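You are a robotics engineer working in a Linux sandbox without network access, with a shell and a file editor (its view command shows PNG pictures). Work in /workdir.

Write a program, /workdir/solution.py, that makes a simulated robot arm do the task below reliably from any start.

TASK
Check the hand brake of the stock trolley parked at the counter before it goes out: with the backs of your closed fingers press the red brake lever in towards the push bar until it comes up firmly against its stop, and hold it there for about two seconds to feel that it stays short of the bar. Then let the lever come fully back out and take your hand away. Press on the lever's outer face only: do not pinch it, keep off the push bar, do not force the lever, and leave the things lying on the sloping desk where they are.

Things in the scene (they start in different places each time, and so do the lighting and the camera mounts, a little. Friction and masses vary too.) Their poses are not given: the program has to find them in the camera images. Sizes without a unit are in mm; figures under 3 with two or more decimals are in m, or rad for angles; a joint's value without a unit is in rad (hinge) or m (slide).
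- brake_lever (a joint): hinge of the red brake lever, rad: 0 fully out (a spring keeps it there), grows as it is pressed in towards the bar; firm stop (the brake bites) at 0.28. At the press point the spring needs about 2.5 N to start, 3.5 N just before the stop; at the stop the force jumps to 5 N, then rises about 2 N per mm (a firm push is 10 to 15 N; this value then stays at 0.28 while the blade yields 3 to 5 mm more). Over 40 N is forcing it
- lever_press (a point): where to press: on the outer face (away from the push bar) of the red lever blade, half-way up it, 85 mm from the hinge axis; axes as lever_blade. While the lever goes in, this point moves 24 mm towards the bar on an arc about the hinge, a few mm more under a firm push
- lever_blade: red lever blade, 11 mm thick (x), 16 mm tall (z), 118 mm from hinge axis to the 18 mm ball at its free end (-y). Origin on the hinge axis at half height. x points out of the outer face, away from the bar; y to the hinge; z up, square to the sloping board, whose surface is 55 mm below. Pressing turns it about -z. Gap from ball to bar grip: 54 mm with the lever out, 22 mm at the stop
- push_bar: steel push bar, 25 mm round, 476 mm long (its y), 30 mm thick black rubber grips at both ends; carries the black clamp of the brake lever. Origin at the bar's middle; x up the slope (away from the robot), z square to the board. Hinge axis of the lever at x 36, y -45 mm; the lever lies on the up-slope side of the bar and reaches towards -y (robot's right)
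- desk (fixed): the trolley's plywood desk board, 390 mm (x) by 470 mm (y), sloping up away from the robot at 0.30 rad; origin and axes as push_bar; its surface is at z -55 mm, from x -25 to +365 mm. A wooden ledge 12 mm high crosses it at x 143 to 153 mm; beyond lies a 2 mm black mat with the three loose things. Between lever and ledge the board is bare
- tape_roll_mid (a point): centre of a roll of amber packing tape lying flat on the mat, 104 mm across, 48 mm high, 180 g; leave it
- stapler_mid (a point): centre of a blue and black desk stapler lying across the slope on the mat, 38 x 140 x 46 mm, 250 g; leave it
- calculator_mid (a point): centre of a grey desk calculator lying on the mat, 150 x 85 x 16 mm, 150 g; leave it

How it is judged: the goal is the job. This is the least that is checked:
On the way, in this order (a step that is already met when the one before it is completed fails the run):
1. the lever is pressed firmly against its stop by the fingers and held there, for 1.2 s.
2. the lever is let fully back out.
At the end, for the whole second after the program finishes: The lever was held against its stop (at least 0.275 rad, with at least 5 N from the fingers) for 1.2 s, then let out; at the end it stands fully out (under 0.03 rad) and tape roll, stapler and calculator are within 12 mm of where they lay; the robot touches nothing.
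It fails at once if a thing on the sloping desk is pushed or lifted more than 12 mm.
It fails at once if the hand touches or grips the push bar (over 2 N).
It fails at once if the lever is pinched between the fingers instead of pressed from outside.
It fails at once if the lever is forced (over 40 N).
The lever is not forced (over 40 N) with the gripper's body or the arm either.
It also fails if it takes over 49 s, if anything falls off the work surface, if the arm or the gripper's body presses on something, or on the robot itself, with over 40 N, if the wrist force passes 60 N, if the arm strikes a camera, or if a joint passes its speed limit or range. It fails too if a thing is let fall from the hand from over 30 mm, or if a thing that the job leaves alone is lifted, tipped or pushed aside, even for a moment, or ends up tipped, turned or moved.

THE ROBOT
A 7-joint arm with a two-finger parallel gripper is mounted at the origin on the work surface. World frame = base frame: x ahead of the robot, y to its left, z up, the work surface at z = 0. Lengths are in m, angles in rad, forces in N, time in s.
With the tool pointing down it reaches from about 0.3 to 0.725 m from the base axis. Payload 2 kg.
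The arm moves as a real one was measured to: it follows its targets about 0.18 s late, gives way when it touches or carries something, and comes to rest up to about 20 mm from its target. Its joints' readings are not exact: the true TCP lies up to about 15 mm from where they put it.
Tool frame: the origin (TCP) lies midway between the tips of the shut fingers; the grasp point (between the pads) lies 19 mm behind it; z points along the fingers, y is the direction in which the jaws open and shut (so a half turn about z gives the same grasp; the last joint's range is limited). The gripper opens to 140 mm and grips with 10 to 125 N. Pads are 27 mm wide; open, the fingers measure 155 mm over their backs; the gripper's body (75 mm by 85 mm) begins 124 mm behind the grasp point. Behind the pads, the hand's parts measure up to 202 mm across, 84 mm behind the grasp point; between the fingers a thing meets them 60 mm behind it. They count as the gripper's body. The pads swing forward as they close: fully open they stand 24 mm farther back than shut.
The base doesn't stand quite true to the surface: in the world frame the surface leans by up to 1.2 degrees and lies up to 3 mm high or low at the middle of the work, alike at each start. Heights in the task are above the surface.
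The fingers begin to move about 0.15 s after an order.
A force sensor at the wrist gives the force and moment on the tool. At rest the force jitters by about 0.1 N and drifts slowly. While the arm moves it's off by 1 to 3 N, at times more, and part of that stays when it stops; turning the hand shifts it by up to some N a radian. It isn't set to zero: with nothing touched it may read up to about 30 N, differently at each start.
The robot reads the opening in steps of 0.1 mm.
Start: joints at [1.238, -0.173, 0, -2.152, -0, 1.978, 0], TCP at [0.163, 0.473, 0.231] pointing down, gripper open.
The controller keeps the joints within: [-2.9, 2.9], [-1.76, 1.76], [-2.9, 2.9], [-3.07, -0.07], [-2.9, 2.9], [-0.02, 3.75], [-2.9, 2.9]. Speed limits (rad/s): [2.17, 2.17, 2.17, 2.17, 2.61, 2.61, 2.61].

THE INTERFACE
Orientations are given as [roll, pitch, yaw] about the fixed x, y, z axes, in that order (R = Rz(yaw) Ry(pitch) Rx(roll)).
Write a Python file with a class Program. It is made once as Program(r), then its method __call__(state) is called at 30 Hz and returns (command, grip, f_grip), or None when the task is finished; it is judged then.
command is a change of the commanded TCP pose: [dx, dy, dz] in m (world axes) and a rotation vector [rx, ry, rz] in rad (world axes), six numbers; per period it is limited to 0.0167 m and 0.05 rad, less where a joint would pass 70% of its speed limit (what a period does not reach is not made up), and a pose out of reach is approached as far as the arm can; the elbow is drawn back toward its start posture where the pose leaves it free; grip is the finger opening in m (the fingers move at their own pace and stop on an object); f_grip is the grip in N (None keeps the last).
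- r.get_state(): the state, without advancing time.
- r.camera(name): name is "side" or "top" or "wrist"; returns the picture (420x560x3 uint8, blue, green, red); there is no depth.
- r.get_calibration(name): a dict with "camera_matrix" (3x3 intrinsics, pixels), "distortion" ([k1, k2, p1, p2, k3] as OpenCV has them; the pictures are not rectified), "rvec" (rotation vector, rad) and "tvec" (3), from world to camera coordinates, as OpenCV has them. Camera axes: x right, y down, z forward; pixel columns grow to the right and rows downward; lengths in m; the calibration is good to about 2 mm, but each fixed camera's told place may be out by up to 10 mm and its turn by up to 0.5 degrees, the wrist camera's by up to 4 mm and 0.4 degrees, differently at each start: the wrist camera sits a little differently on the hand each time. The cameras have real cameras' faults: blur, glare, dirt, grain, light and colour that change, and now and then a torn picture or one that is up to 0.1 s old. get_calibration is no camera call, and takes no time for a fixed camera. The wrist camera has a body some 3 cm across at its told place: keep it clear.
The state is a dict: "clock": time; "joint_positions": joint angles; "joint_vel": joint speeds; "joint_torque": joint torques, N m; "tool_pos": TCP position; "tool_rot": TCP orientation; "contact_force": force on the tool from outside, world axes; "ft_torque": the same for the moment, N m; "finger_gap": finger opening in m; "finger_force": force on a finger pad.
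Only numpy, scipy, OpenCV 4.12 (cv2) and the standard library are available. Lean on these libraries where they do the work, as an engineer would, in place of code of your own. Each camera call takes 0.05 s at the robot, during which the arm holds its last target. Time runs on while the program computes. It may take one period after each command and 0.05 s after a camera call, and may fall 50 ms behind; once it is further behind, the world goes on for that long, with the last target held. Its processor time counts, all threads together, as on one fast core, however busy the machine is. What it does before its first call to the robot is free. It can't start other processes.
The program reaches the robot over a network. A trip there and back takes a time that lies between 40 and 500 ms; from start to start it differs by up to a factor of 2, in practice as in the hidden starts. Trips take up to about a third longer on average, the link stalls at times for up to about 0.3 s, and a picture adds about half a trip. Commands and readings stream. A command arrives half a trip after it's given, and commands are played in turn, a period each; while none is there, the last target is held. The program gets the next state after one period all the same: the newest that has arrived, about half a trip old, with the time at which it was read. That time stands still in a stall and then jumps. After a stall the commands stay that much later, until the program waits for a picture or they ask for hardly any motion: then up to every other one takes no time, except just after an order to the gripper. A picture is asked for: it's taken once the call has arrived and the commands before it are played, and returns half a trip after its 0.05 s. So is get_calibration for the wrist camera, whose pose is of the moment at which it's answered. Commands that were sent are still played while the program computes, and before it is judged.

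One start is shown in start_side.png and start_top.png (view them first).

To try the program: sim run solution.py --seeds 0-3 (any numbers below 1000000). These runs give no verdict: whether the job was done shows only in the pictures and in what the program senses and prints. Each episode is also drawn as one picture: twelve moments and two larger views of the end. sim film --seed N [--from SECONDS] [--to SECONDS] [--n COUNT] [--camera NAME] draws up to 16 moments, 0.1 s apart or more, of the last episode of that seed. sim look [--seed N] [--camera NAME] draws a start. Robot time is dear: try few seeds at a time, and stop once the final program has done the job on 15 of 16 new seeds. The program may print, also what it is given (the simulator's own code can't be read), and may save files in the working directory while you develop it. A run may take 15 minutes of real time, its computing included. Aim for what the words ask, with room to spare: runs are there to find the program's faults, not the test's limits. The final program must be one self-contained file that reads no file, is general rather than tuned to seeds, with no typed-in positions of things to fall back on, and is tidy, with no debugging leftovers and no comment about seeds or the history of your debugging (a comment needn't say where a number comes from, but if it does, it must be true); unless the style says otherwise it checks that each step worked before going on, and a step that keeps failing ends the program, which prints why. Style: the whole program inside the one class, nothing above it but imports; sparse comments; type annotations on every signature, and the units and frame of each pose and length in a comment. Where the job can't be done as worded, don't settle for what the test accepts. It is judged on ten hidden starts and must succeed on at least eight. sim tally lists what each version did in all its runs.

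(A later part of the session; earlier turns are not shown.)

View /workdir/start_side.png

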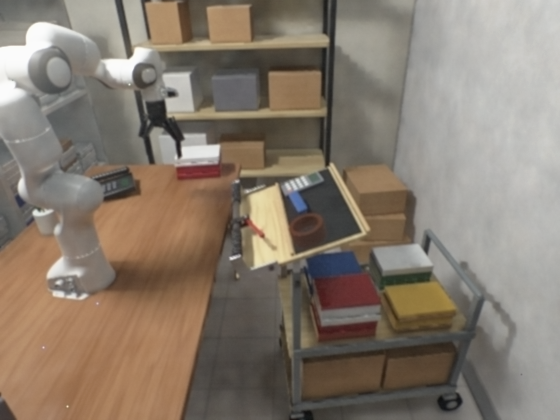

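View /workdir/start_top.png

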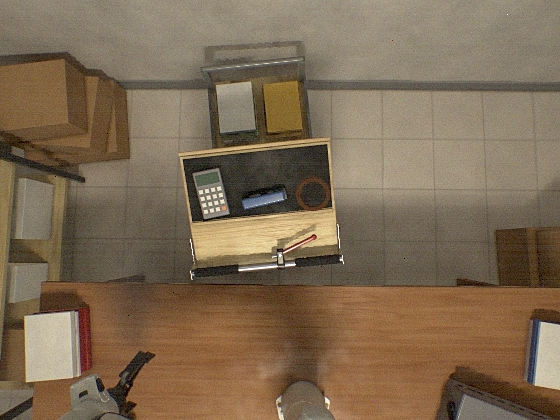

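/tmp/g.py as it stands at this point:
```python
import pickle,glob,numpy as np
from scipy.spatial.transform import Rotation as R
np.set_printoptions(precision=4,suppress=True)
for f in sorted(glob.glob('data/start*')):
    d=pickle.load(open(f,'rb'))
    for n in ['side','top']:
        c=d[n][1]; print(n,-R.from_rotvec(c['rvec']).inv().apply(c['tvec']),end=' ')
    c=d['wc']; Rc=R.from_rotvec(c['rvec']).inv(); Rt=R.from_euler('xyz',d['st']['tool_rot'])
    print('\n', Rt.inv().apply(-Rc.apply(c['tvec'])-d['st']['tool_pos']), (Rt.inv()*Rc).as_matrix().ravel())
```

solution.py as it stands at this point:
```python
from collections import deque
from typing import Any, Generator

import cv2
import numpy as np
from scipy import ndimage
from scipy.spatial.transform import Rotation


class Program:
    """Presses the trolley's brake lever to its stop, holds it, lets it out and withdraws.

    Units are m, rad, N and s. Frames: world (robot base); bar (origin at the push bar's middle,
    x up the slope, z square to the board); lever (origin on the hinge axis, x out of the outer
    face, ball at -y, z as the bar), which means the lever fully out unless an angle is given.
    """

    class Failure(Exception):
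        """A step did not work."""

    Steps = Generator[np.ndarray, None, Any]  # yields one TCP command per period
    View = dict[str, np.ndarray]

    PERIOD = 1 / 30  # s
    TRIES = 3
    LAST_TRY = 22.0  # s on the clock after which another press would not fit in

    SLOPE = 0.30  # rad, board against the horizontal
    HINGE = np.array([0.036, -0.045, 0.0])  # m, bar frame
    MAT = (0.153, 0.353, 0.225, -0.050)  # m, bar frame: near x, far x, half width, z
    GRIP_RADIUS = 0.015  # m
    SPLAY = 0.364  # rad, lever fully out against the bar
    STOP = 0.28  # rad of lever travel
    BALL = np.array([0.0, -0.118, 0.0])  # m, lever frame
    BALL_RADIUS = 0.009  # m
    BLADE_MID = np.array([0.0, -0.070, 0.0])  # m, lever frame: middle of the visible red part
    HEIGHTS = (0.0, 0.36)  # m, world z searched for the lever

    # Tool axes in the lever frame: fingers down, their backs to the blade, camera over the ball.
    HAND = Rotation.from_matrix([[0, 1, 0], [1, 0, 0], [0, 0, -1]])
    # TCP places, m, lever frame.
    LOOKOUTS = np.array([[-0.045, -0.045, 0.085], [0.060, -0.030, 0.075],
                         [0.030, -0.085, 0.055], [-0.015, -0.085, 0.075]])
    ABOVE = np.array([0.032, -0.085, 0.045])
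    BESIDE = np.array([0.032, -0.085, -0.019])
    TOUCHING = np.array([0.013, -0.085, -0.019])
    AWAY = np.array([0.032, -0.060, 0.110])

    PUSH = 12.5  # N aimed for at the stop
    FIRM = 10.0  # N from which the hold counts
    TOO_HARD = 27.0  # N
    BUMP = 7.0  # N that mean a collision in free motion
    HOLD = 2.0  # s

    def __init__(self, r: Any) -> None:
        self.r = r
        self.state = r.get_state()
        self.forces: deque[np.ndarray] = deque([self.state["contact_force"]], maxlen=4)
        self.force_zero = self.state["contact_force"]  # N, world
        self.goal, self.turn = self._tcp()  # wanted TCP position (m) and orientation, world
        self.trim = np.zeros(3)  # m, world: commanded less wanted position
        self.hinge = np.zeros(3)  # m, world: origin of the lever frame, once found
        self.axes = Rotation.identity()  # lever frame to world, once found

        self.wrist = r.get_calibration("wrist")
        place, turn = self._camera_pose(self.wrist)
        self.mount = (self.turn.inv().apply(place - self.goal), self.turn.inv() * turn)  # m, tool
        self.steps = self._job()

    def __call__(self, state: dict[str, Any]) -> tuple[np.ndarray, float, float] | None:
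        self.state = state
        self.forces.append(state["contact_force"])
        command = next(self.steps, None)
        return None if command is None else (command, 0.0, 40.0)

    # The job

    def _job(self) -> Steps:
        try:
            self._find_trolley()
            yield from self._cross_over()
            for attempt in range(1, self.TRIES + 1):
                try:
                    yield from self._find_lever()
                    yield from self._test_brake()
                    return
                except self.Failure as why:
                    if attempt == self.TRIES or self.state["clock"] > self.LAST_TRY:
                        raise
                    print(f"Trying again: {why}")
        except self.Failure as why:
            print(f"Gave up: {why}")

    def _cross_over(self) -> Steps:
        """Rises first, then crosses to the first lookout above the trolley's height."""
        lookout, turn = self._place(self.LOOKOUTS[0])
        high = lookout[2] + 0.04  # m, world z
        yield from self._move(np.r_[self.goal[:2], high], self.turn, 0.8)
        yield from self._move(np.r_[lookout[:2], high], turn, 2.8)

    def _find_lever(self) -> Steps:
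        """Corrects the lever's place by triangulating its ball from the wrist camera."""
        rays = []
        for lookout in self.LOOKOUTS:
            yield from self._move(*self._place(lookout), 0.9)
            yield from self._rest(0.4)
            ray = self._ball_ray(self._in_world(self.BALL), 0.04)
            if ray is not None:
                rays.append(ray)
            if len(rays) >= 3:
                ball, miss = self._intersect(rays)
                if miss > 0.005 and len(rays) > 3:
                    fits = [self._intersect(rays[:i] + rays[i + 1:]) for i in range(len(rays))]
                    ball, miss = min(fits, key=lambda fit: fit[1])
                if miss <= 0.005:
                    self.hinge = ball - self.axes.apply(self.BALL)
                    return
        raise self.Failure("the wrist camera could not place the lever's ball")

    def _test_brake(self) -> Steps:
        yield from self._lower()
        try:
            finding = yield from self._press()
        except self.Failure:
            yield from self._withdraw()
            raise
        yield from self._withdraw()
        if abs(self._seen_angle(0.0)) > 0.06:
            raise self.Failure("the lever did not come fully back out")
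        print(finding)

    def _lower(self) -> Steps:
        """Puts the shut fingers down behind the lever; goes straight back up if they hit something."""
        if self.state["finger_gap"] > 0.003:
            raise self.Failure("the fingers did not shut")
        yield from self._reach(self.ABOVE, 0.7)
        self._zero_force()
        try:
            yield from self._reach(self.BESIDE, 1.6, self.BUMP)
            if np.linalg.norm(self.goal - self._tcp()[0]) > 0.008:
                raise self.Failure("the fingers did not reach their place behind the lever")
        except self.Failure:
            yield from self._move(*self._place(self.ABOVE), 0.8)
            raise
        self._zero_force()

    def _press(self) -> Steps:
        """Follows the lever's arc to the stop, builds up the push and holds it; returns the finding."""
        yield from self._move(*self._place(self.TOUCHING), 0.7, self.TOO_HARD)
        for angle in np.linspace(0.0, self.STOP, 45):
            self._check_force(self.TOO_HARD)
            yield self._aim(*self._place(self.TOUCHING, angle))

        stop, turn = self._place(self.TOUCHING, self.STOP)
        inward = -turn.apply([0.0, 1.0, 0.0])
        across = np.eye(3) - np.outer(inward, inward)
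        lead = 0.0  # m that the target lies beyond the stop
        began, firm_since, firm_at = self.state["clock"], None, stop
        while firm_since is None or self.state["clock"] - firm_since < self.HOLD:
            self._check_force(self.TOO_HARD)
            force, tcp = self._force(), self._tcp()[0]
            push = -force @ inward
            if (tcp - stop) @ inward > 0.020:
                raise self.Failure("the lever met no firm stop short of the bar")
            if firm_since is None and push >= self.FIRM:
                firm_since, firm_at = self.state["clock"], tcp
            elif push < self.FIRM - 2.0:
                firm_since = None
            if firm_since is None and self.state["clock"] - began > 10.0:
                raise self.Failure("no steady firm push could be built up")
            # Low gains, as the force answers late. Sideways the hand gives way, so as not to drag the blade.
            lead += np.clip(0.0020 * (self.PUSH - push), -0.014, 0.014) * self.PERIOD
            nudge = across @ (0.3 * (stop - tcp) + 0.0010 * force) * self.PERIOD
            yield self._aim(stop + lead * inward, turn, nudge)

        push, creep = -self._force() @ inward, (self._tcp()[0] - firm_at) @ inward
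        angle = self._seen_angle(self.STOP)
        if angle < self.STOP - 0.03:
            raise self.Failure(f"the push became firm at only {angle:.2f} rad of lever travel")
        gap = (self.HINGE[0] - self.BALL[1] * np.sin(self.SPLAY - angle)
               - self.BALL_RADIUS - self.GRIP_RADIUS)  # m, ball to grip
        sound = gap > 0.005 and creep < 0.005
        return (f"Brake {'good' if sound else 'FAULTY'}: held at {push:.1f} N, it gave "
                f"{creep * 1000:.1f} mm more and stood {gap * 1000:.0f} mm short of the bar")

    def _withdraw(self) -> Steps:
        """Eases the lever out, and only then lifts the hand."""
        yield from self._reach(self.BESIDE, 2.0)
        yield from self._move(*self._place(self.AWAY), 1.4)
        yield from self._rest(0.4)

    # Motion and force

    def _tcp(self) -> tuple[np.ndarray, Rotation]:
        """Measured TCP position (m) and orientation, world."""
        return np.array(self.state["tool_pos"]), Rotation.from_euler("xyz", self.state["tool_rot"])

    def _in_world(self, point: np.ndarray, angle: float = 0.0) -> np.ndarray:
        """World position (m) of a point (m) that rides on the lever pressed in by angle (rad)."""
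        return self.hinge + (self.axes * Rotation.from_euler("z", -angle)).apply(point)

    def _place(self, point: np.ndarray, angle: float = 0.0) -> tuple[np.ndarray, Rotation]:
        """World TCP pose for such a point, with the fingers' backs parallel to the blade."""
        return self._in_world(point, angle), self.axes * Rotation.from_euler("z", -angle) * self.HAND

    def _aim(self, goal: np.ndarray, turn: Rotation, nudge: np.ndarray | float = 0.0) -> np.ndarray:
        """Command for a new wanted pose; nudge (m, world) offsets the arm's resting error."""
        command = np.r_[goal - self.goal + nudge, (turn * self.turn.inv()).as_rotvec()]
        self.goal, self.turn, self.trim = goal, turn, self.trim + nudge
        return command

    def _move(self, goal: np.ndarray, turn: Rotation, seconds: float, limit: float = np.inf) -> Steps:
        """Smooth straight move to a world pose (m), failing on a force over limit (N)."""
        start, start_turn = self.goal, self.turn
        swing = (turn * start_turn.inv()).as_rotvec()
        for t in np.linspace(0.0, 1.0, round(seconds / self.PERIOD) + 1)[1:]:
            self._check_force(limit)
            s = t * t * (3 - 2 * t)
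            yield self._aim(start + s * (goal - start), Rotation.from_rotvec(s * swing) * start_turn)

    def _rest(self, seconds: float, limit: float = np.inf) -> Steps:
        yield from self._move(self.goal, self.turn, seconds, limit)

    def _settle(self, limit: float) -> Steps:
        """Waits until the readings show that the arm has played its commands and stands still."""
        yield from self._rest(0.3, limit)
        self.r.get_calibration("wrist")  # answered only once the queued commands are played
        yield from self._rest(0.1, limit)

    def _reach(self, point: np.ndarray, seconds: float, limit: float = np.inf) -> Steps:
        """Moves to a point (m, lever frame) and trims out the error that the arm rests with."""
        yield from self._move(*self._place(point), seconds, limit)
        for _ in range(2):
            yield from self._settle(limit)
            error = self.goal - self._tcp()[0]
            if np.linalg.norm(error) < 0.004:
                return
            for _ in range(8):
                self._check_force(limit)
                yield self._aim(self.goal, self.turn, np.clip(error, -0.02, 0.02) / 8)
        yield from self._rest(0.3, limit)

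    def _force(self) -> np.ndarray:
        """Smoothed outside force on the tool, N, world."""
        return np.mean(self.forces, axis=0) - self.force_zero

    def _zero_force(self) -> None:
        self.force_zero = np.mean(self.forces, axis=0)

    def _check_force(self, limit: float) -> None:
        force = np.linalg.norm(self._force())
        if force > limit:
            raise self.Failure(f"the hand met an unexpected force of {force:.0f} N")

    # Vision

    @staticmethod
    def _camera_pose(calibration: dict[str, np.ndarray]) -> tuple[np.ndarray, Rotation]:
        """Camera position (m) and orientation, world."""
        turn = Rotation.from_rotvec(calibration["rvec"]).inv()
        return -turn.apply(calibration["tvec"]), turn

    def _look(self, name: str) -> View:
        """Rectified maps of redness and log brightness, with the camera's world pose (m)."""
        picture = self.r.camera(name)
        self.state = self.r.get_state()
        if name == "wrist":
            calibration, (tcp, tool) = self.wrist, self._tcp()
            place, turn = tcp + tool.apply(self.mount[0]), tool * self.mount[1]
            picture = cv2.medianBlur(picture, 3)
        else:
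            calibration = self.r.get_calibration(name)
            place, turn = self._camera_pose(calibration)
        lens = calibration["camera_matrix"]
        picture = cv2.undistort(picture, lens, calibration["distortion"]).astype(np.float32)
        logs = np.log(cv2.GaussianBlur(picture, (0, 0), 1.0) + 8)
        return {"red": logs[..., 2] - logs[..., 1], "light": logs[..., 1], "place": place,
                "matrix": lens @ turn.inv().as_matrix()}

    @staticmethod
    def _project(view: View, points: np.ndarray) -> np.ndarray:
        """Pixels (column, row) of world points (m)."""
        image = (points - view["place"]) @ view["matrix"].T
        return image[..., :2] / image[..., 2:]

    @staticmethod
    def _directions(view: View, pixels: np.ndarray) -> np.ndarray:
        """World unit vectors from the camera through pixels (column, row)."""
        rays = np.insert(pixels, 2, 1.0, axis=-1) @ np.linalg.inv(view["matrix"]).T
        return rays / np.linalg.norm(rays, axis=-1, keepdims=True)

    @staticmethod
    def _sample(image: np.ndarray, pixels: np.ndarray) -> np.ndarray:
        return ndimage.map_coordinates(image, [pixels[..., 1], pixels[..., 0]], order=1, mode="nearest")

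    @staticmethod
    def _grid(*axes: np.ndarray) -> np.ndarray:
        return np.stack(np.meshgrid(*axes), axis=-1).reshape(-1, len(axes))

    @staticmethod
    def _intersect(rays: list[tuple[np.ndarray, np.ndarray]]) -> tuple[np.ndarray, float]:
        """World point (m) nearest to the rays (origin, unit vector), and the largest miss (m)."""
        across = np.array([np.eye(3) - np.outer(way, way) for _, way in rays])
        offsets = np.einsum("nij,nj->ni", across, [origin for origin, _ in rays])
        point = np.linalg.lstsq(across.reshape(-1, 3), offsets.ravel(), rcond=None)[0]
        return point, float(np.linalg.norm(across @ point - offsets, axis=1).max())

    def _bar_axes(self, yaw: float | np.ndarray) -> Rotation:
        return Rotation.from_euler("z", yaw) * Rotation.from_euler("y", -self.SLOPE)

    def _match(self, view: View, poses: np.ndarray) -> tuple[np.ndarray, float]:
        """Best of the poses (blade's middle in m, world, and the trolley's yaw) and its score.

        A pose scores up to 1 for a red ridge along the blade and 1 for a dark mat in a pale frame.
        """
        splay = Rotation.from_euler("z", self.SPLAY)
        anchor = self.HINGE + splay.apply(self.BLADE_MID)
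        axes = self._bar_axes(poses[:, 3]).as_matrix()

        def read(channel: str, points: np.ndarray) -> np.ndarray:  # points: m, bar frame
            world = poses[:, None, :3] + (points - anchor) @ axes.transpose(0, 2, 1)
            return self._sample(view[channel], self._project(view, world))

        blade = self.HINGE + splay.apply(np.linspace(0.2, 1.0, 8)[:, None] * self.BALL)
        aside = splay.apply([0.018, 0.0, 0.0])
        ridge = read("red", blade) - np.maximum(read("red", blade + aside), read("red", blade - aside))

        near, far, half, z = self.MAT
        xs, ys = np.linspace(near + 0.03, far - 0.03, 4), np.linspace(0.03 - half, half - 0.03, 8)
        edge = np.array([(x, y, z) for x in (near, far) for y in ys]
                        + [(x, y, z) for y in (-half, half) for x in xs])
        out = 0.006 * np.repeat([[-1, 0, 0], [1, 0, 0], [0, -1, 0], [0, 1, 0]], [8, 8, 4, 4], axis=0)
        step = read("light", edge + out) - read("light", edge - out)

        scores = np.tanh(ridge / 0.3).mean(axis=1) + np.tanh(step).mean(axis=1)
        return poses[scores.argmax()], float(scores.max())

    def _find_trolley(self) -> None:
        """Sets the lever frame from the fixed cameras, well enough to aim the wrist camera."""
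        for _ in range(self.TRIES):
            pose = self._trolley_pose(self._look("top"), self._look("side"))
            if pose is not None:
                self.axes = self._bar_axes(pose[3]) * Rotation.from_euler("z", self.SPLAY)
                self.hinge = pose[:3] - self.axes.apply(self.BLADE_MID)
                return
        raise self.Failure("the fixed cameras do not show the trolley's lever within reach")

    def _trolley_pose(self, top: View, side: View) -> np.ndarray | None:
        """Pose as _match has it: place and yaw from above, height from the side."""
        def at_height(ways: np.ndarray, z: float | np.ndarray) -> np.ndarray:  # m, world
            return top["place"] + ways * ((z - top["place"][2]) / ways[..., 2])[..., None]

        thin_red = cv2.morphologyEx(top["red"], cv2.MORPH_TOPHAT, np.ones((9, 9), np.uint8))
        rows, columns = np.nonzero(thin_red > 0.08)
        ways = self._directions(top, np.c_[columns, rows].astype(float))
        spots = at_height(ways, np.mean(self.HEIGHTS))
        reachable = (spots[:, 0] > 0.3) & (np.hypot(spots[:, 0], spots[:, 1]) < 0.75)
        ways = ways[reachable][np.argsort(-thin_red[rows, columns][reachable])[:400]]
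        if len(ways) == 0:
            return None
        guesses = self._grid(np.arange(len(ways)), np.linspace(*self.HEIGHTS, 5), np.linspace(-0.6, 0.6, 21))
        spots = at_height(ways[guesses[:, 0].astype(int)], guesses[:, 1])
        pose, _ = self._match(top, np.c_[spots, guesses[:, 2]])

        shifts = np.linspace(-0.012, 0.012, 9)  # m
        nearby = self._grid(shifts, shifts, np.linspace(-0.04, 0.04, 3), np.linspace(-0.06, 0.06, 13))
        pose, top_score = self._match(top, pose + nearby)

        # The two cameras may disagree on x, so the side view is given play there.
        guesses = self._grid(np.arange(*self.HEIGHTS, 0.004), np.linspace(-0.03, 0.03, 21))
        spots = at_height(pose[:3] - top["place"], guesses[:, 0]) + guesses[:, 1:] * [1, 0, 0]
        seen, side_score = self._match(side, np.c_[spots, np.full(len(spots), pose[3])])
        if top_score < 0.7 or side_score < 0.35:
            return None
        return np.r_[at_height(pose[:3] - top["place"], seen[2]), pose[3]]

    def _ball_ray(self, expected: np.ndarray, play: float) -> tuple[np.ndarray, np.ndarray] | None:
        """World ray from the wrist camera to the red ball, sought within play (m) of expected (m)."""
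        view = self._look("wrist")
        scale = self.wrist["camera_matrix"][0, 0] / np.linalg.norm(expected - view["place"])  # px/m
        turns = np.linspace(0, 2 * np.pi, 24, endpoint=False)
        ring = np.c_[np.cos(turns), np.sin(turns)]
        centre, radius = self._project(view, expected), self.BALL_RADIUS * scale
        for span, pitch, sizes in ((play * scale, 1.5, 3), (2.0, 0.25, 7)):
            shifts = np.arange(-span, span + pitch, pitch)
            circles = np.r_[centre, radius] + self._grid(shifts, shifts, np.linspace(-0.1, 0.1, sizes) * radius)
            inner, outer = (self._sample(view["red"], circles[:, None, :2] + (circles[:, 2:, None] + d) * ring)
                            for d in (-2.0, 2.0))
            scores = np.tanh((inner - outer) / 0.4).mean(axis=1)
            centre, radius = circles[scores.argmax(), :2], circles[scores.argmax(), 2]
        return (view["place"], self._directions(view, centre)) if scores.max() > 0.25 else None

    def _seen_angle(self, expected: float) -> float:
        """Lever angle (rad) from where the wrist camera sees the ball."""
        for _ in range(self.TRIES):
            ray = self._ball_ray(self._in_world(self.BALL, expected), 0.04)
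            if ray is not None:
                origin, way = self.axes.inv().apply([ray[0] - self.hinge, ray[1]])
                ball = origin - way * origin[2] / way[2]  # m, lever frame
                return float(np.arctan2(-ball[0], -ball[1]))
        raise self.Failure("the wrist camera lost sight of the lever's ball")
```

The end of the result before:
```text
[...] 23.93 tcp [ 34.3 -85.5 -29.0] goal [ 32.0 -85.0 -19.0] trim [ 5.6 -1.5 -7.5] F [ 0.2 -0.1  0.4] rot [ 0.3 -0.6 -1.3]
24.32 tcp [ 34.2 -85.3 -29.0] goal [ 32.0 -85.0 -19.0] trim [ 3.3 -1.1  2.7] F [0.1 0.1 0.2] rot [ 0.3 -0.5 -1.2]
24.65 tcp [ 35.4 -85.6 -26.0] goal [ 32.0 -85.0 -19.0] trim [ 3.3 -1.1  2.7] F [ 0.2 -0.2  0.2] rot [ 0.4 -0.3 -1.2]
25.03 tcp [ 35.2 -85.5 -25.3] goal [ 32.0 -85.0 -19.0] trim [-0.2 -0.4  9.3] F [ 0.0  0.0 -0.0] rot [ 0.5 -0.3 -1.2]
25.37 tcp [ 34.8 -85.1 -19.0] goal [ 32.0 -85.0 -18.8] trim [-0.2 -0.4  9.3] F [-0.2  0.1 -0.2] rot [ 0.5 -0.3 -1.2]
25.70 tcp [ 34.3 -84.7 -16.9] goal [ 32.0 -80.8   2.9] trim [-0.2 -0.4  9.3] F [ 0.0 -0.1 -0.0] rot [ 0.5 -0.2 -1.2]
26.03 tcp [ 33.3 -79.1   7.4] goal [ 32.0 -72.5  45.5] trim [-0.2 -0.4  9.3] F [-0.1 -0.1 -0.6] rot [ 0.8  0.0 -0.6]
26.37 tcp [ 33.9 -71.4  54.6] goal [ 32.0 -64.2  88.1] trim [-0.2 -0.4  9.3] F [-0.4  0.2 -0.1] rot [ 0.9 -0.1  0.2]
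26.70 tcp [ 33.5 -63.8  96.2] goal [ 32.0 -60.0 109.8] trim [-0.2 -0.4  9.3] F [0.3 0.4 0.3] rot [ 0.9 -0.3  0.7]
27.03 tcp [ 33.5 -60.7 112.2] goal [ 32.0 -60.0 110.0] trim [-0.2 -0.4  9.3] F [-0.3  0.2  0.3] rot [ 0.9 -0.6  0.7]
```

```bash
cd /workdir; cat > /tmp/v.py <<'E'
import pickle,sys,cv2,numpy as np
rows=[]
for f in sys.argv[1:]:
    log,pics,h,ax=pickle.load(open(f,'rb'))
    w=[p[1] for p in pics if p[0]=='wrist'][2:5]
    row=[]
    for im in w[:2]:
        c=im[130:270,220:360]; l=np.log(cv2.GaussianBlur(cv2.medianBlur(c,3).astype(np.float32),(0,0),1)+8)
        red=cv2.cvtColor(np.clip((l[...,2]-l[...,1])*200,0,255).astype(np.uint8),8)
        row+=[cv2.resize(x,None,fx=3,fy=3,interpolation=cv2.INTER_CUBIC) for x in (c,red)]
    rows.append(np.hstack(row))
cv2.imwrite('/tmp/a.png',np.vstack(rows))
E
python3 /tmp/v.py data/run_*
```

View /tmp/a.png

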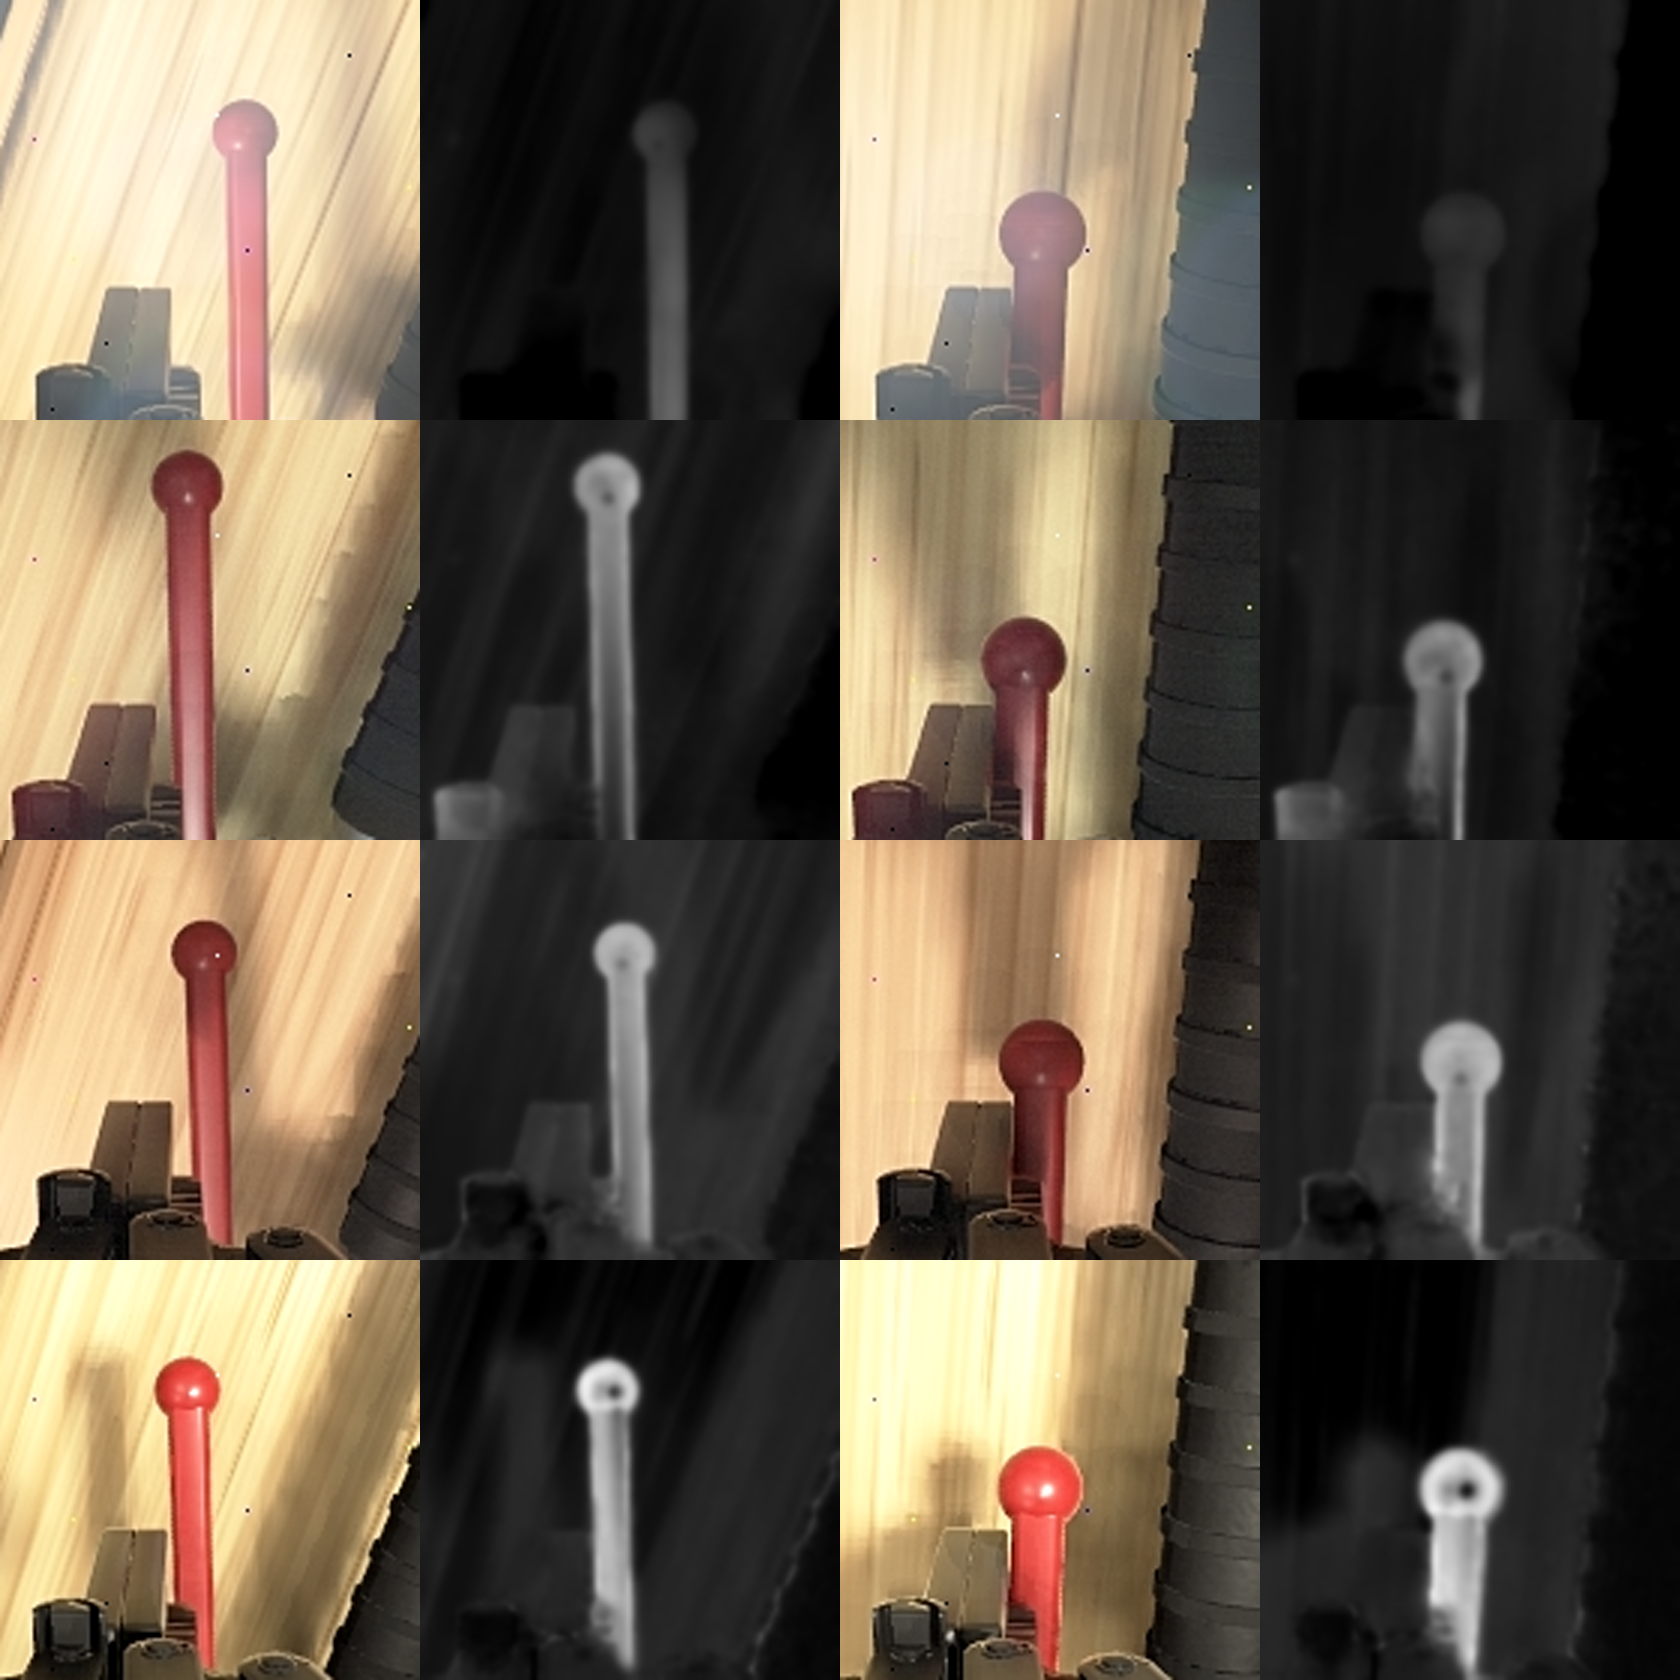

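```bash
cd /workdir; python3 - <<'E'
s=open('solution.py').read()
a=s.index("        for span, pitch, sizes in"); b=s.index("    def _seen_angle")
s=s[:a]+'''        for span, pitch, sizes in ((play * scale, 1.5, 3), (2.0, 0.25, 7)):
            shifts = np.arange(-span, span + pitch, pitch)
            growth = np.linspace(-0.1, 0.1, sizes) * radius
            circles = np.r_[centre, radius] + self._grid(shifts, shifts, growth)
            inner, outer = (circles[:, None, :2] + (circles[:, 2:, None] + d) * ring for d in (-1.5, 1.5))
            # Glare washes the red out, but the ball stays darker than the board.
            redder = self._sample(view["red"], inner) - self._sample(view["red"], outer)
            darker = self._sample(view["light"], outer) - self._sample(view["light"], inner)
            scores = (np.tanh(redder / 0.15) + np.tanh(darker / 0.5)).mean(axis=1) / 2
            centre, radius = circles[scores.argmax(), :2], circles[scores.argmax(), 2]
        return (view["place"], self._directions(view, centre)) if scores.max() > 0.3 else None

'''+s[b:]
open('solution.py','w').write(s)
E
cat > /tmp/t2.py <<'E'
import sys; sys.path.insert(0,'/workdir')
import pickle,glob,numpy as np,cv2,time
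from scipy.spatial.transform import Rotation as R
from scipy import ndimage
src=open('solution.py').read().replace('        return (view["place"], self._dir','        self.dbg=(centre,radius,scores.max(),view)\n        return (view["place"], self._dir'); exec(src)
np.set_printoptions(precision=4,suppress=True)
d0=pickle.load(open(glob.glob('data/start*')[0],'rb'))
class Fake:
    def __init__(s,d): s.d=d
    def get_state(s): return s.d['st']
    def get_calibration(s,n): return s.d['wc']
    def camera(s,n): return s.d[n]
for f in sys.argv[1:]:
    log,pics,h,ax=pickle.load(open(f,'rb')); fk=Fake(dict(d0)); p=Program(fk); p.hinge=h; p.axes=R.from_rotvec(ax); print(f)
    for i,(n,im,st) in enumerate(pics[2:]):
        fk.d['wrist']=im; fk.d['st']=st; pressed=p.axes.inv().apply(st['tool_pos']-h)[2]<0
        e=p._in_world(p.BALL,.33*pressed); ray=p._ball_ray(e,.04); c,r,s,v=p.dbg
        g=cv2.undistort(cv2.medianBlur(im,3),p.wrist['camera_matrix'],p.wrist['distortion'])[...,1].astype(np.float32)
        t=np.linspace(-np.pi*1.15,.15*np.pi,30); rr=np.arange(r-4,r+4,.1); u=np.c_[np.cos(t),np.sin(t)]
        pr=p._sample(g,c+rr[None,:,None]*u[:,None]); mid=(pr[:,:10].mean(1)+pr[:,-10:].mean(1))/2
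        E=c+u*rr[(pr>mid[:,None]).argmax(1)][:,None]; x=np.linalg.lstsq(np.c_[2*E,np.ones(30)],(E**2).sum(1),rcond=None)[0]; r2=np.sqrt(x[2]+x[:2]@x[:2])
        z=(v['matrix']@(e-v['place']))[2]
        p._ball_ray(e+p.axes.apply([0,-.065,0]),.04); fs=p.dbg[2]
        print(' ',int(pressed),c-x[:2],'r %.2f %.2f expect %.2f score %.2f false %.2f  depth err mm %.1f'%(r,r2,344*.009/z,s,fs,(344*.009/r2-z)*1e3))
E
python3 /tmp/t2.py data/run_*
```

```text
data/run_0.5053.pkl
  0 [-0.1028  0.0655] r 10.11 10.48 expect 10.59 score 0.75 false 0.21  depth err mm 3.0
  0 [-0.1354 -0.0611] r 10.63 11.15 expect 11.22 score 0.74 false 0.21  depth err mm 1.6
  0 [-0.1427  0.1731] r 10.81 10.98 expect 11.32 score 0.49 false 0.12  depth err mm 8.5
  1 [ 0.0537 -0.12  ] r 14.03 14.60 expect 15.07 score 0.44 false 0.15  depth err mm 6.6
  1 [ 0.0196 -0.1619] r 14.03 14.61 expect 15.07 score 0.44 false 0.15  depth err mm 6.5
  1 [-0.025  -0.1202] r 14.03 14.54 expect 15.07 score 0.47 false 0.12  depth err mm 7.5
data/run_0.5489.pkl
  0 [ 0.0001 -0.2808] r 11.10 11.36 expect 11.59 score 0.82 false 0.19  depth err mm 5.5
  0 [0.0964 0.7068] r 11.86 11.80 expect 12.34 score 0.83 false 0.19  depth err mm 11.4
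  0 [0.2367 0.2465] r 11.57 11.88 expect 12.58 score 0.83 false 0.22  depth err mm 14.5
  1 [-0.1193 -0.1039] r 13.51 14.02 expect 15.00 score 0.79 false 0.16  depth err mm 14.3
  0 [0.0903 0.2458] r 8.90 9.02 expect 9.36 score 0.82 false 0.34  depth err mm 12.4
data/run_0.5574.pkl
  0 [ 0.1858 -0.1366] r 10.22 10.56 expect 10.49 score 0.83 false 0.28  depth err mm -1.9
  0 [0.2237 0.4151] r 10.89 10.97 expect 11.14 score 0.82 false 0.33  depth err mm 4.2
  0 [ 0.1857 -0.2174] r 10.83 11.08 expect 11.34 score 0.81 false 0.29  depth err mm 6.4
  1 [-0.4973 -0.3694] r 13.77 14.30 expect 14.79 score 0.80 false 0.26  depth err mm 7.2
  0 [-0.0052  0.0096] r 9.05 9.34 expect 9.47 score 0.80 false 0.29  depth err mm 4.5
data/run_0.5619.pkl
  0 [ 0.0154 -0.4096] r 10.37 10.57 expect 10.67 score 0.77 false 0.28  depth err mm 2.6
  0 [-0.2286 -1.7686] r 9.70 10.77 expect 11.34 score 0.75 false 0.21  depth err mm 14.4
  0 [ 0.0053 -1.7657] r 9.64 10.97 expect 11.52 score 0.87 false 0.23  depth err mm 13.4
  1 [-0.0241 -1.548 ] r 12.44 13.56 expect 14.79 score 0.77 false 0.23  depth err mm 19.1
  0 [ 0.0403 -1.4589] r 8.14 9.19 expect 9.47 score 0.88 false 0.24  depth err mm 10.1
```

```bash
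cd /workdir; python3 - <<'E'
s=open('solution.py').read()
def rep(a,b):
    global s
    assert a in s,a
    s=s.replace(a,b)
rep("""[[-0.045, -0.045, 0.085], [0.060, -0.030, 0.075],
                         [0.030, -0.085, 0.055], [-0.015, -0.085, 0.075]]""","""[[-0.050, -0.045, 0.095], [0.065, -0.030, 0.085],
                         [0.030, -0.085, 0.075], [-0.025, -0.075, 0.085]]""")
rep("-0.085, -0.019]","-0.085, -0.022]")
rep("scores.max() > 0.3 ","scores.max() > 0.35 ")
rep("BUMP = 7.0","BUMP = 8.0")
rep("""        rays = []
        for lookout in self.LOOKOUTS:
            yield from self._move(*self._place(lookout), 0.9)
            yield from self._rest(0.4)
            ray = self._ball_ray(self._in_world(self.BALL), 0.04)""","""        rays = []
        for lookout in self.LOOKOUTS:
            self._zero_force()
            yield from self._move(*self._place(lookout), 0.9, self.BUMP)
            yield from self._rest(0.4, self.BUMP)
            ray = self._ball_ray(self._in_world(self.BALL), 0.05)""")
rep("""        yield from self._move(np.r_[lookout[:2], high], turn, 2.8)
""","""        yield from self._move(np.r_[lookout[:2], high], turn, 2.8)
        yield from self._rest(0.3)
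""")
rep("""Lever angle (rad) from where the wrist camera sees the ball.""","""Lever angle (rad) from where the wrist camera sees the ball, near the expected angle.""")
rep("""    # Tool axes in the lever frame: fingers down, their backs to the blade, camera over the ball.""","""    # Tool axes in the lever frame: fingers down, their backs to the blade, camera on the ball's side.""")
open('solution.py','w').write(s)
E
sim run solution.py --seeds 100-103
```

```text
seed 100: ran (28.96 s, 0.63 s of it while the program computed)
  peaks (forces smoothed over 0.04 s; joint_speed as a share of its limit): {'wrist_N': 12.61, 'joint_speed': 0.31}
  printed:
    Brake good: held at 11.6 N, it gave 0.6 mm more and stood 14 mm short of the bar
seed 101: ran (28.17 s, 0.56 s of it while the program computed)
  peaks (forces smoothed over 0.04 s; joint_speed as a share of its limit): {'wrist_N': 11.39, 'joint_speed': 0.41}
  printed:
    Brake good: held at 11.6 N, it gave 0.7 mm more and stood 15 mm short of the bar
seed 102: ran (27.96 s, 0.61 s of it while the program computed)
  peaks (forces smoothed over 0.04 s; joint_speed as a share of its limit): {'wrist_N': 11.69, 'joint_speed': 0.33}
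  printed:
    Brake good: held at 11.5 N, it gave 0.6 mm more and stood 13 mm short of the bar
seed 103: ran (28.47 s, 0.57 s of it while the program computed)
  peaks (forces smoothed over 0.04 s; joint_speed as a share of its limit): {'wrist_N': 11.65, 'joint_speed': 0.44}
  printed:
    Brake good: held at 11.8 N, it gave 0.6 mm more and stood 15 mm short of the bar
seed 100 drawn, picture: /workdir/pics/film_17_100.png
seed 101 drawn, picture: /workdir/pics/film_17_101.png
seed 102 drawn, picture: /workdir/pics/film_17_102.png
seed 103 drawn, picture: /workdir/pics/film_17_103.png
4 run
```

```bash
cd /workdir; sim film --seed 101 --from 10 --to 26 --n 12 --camera wrist; sim run solution.py --seeds 104-109
```

View /workdir/pics/film_17_103.png

```text
picture: /workdir/pics/part_1_101.png
seed 104: ran (28.63 s, 0.63 s of it while the program computed)
  peaks (forces smoothed over 0.04 s; joint_speed as a share of its limit): {'wrist_N': 11.68, 'joint_speed': 0.3}
  printed:
    Brake good: held at 11.8 N, it gave 0.6 mm more and stood 14 mm short of the bar
seed 105: ran (28.43 s, 0.58 s of it while the program computed)
  peaks (forces smoothed over 0.04 s; joint_speed as a share of its limit): {'wrist_N': 11.25, 'joint_speed': 0.32}
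  printed:
    Brake good: held at 11.6 N, it gave 0.6 mm more and stood 13 mm short of the bar
seed 106: ran (28.57 s, 0.63 s of it while the program computed)
  peaks (forces smoothed over 0.04 s; joint_speed as a share of its limit): {'wrist_N': 11.1, 'joint_speed': 0.42}
  printed:
    Brake good: held at 11.8 N, it gave 0.7 mm more and stood 14 mm short of the bar
seed 107: ran (28.47 s, 0.6 s of it while the program computed)
  peaks (forces smoothed over 0.04 s; joint_speed as a share of its limit): {'wrist_N': 12.05, 'joint_speed': 0.42}
  printed:
    Brake good: held at 11.7 N, it gave 0.7 mm more and stood 13 mm short of the bar
seed 108: ran (28.05 s, 0.56 s of it while the program computed)
  peaks (forces smoothed over 0.04 s; joint_speed as a share of its limit): {'wrist_N': 11.22, 'joint_speed': 0.34}
  printed:
    Brake good: held at 11.8 N, it gave 0.5 mm more and stood 15 mm short of the bar
seed 109: ran (29.17 s, 0.54 s of it while the program computed)
  peaks (forces smoothed over 0.04 s; joint_speed as a share of its limit): {'wrist_N': 12.18, 'joint_speed': 0.32}
  printed:
    Brake good: held at 11.6 N, it gave 0.7 mm more and stood 13 mm short of the bar
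seed 104 drawn, picture: /workdir/pics/film_23_104.png
seed 105 drawn, picture: /workdir/pics/film_23_105.png
seed 106 drawn, picture: /workdir/pics/film_23_106.png
seed 107 drawn, picture: /workdir/pics/film_23_107.png
seed 108 drawn, picture: /workdir/pics/film_23_108.png
seed 109 drawn, picture: /workdir/pics/film_23_109.png
6 run
```

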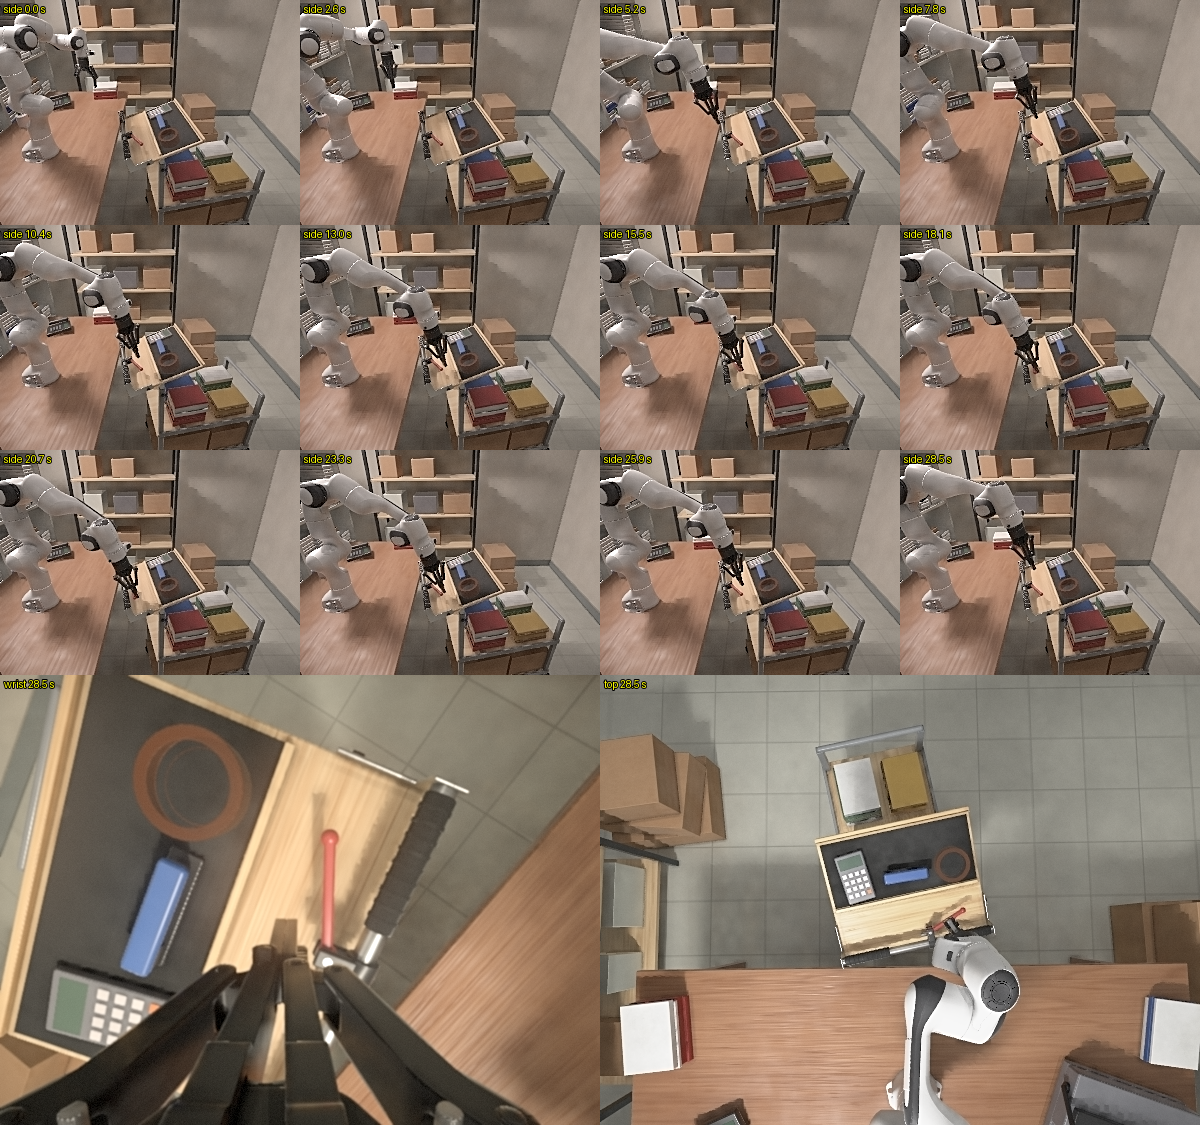

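View /workdir/pics/part_1_101.png

```bash
cd /workdir; sim run solution.py --seeds 110-115; sim tally solution.py; python3 -c "
import cv2,glob,numpy as np
ims=[cv2.resize(cv2.imread(glob.glob(f'pics/film_*_{s}.png')[0])[675:,:600],(400,300)) for s in range(100,116)]
cv2.imwrite('/tmp/a.png',np.vstack([np.hstack(ims[i:i+4]) for i in range(0,16,4)]))"
```

View /tmp/a.png

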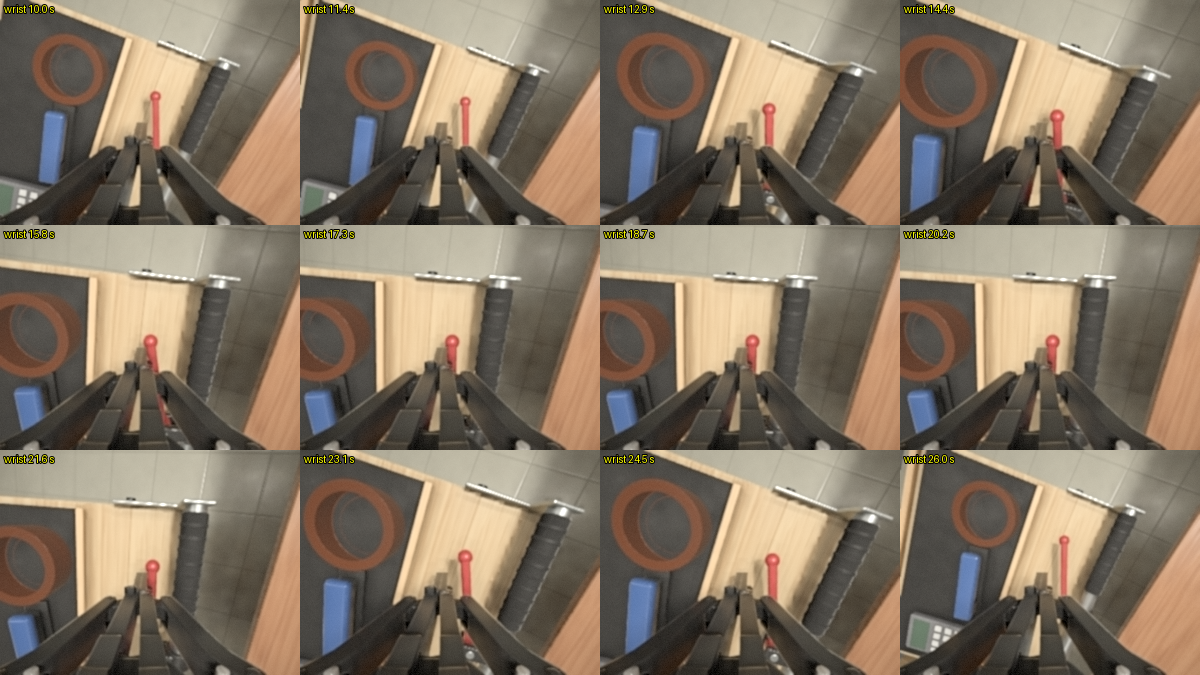

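```text
seed 110: ran (28.56 s, 0.62 s of it while the program computed)
  peaks (forces smoothed over 0.04 s; joint_speed as a share of its limit): {'wrist_N': 12.66, 'joint_speed': 0.37}
  printed:
    Brake good: held at 11.6 N, it gave 0.7 mm more and stood 13 mm short of the bar
seed 111: ran (28.22 s, 0.66 s of it while the program computed)
  peaks (forces smoothed over 0.04 s; joint_speed as a share of its limit): {'wrist_N': 11.66, 'joint_speed': 0.43}
  printed:
    Brake good: held at 11.8 N, it gave 0.7 mm more and stood 14 mm short of the bar
seed 112: ran (28.28 s, 0.62 s of it while the program computed)
  peaks (forces smoothed over 0.04 s; joint_speed as a share of its limit): {'wrist_N': 11.35, 'joint_speed': 0.29}
  printed:
    Brake good: held at 11.7 N, it gave 0.6 mm more and stood 13 mm short of the bar
seed 113: ran (28.02 s, 0.62 s of it while the program computed)
  peaks (forces smoothed over 0.04 s; joint_speed as a share of its limit): {'wrist_N': 11.24, 'joint_speed': 0.43}
  printed:
    Brake good: held at 11.6 N, it gave 0.8 mm more and stood 14 mm short of the bar
seed 114: ran (28.47 s, 0.55 s of it while the program computed)
  peaks (forces smoothed over 0.04 s; joint_speed as a share of its limit): {'wrist_N': 11.66, 'joint_speed': 0.44}
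  printed:
    Brake good: held at 11.8 N, it gave 0.6 mm more and stood 14 mm short of the bar
seed 115: ran (28.52 s, 0.56 s of it while the program computed)
  peaks (forces smoothed over 0.04 s; joint_speed as a share of its limit): {'wrist_N': 12.41, 'joint_speed': 0.41}
  printed:
    Brake good: held at 11.8 N, it gave 0.8 mm more and stood 11 mm short of the bar
seed 110 drawn, picture: /workdir/pics/film_29_110.png
seed 111 drawn, picture: /workdir/pics/film_29_111.png
seed 112 drawn, picture: /workdir/pics/film_29_112.png
seed 113 drawn, picture: /workdir/pics/film_29_113.png
seed 114 drawn, picture: /workdir/pics/film_29_114.png
seed 115 drawn, picture: /workdir/pics/film_29_115.png
6 run
version 1, probe.py: 1 runs, on seeds 1; peak wrist force 0 N, highest fall 0 mm, largest shift of a thing to be left alone 0 mm
version 2, probe.py: 6 runs, on seeds 1-6; peak wrist force 0 N, highest fall 0 mm, largest shift of a thing to be left alone 0 mm
version 3, explore.py: 2 runs, on seeds 3-4; peak wrist force 1 N, highest fall 0 mm, largest shift of a thing to be left alone 0 mm
version 4, dev.py: 2 runs, on seeds 4-5; peak wrist force 16 N, highest fall 0 mm, largest shift of a thing to be left alone 0 mm
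version 5, dev.py: 2 runs, on seeds 1-2; peak wrist force 13 N, highest fall 0 mm, largest shift of a thing to be left alone 0 mm
version 6, solution.py as it stands: 16 runs, on seeds 100-115; peak wrist force 13 N, highest fall 0 mm, largest shift of a thing to be left alone 0 mm
```

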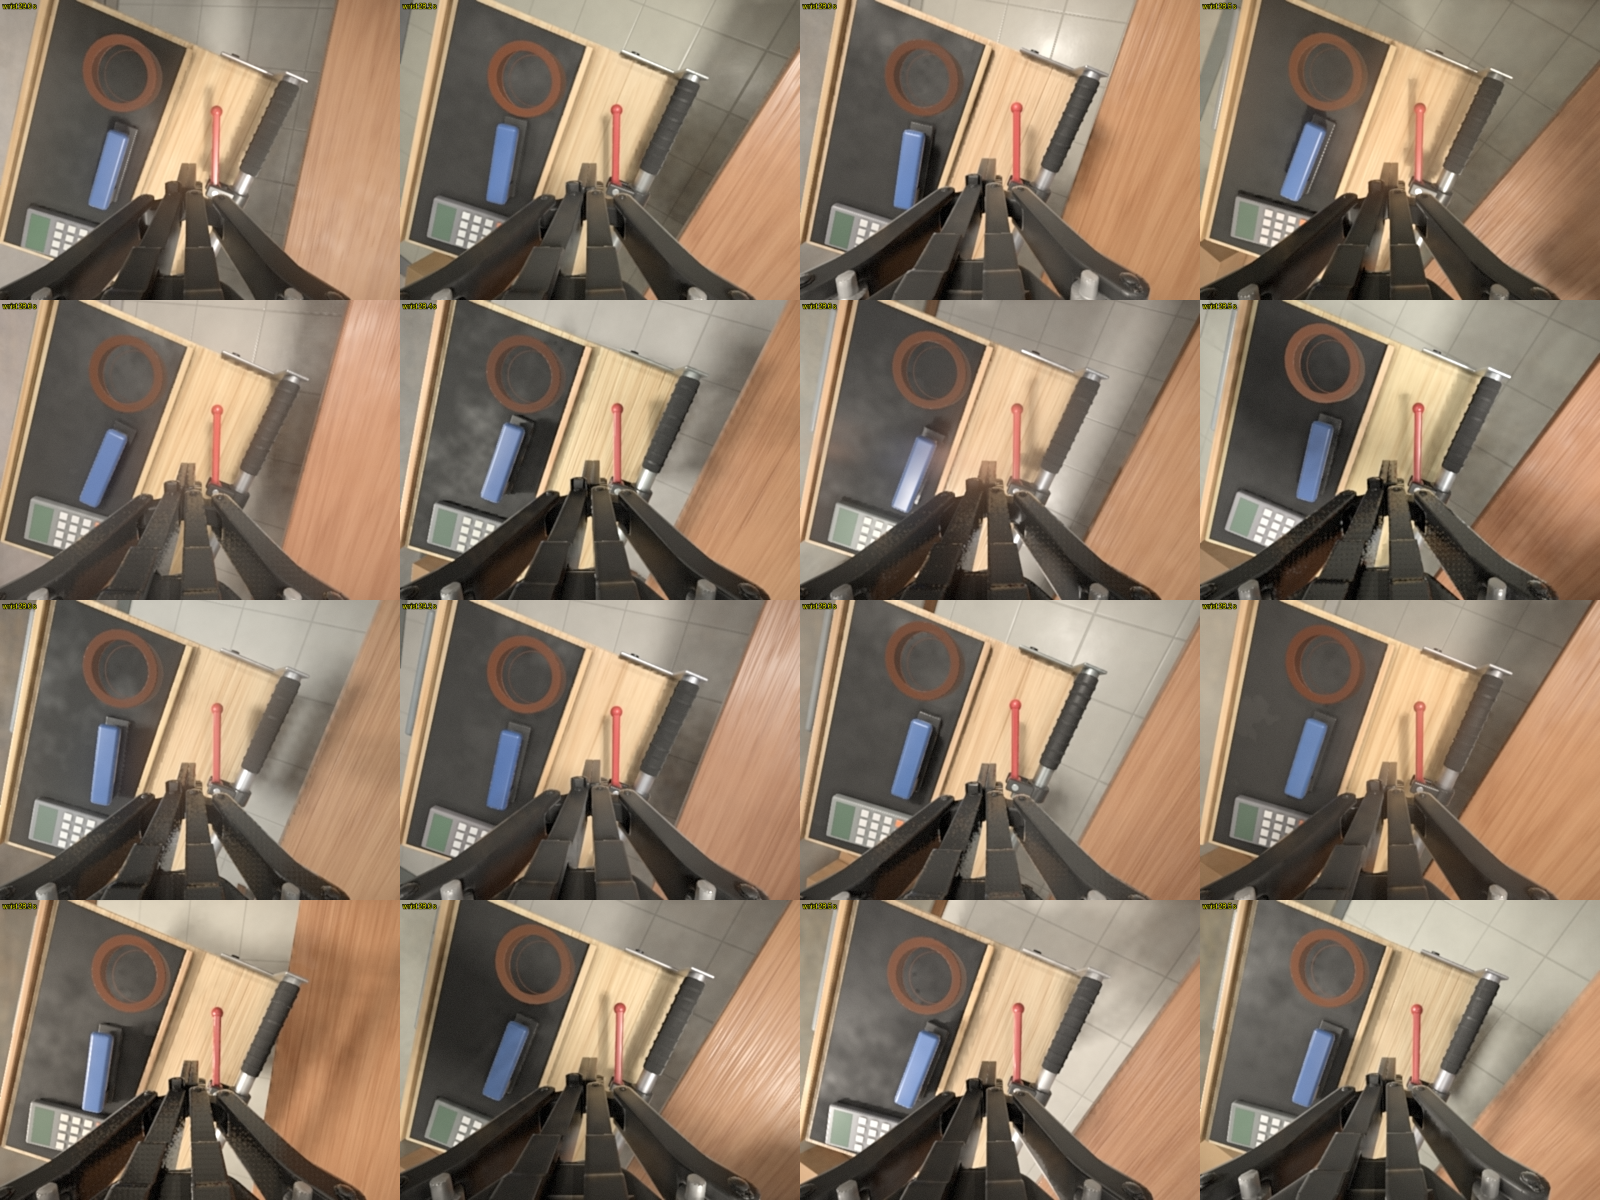

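```bash
cd /workdir; rm -rf probe.py explore.py dev.py wrap.txt data __pycache__; ls; grep -nE "seed|pickle|open\(" solution.py; sim tally solution.py | tail -1
```

```text
pics
solution.py
start_side.png
start_top.png
version 6, solution.py as it stands: 16 runs, on seeds 100-115; peak wrist force 13 N, highest fall 0 mm, largest shift of a thing to be left alone 0 mm
```

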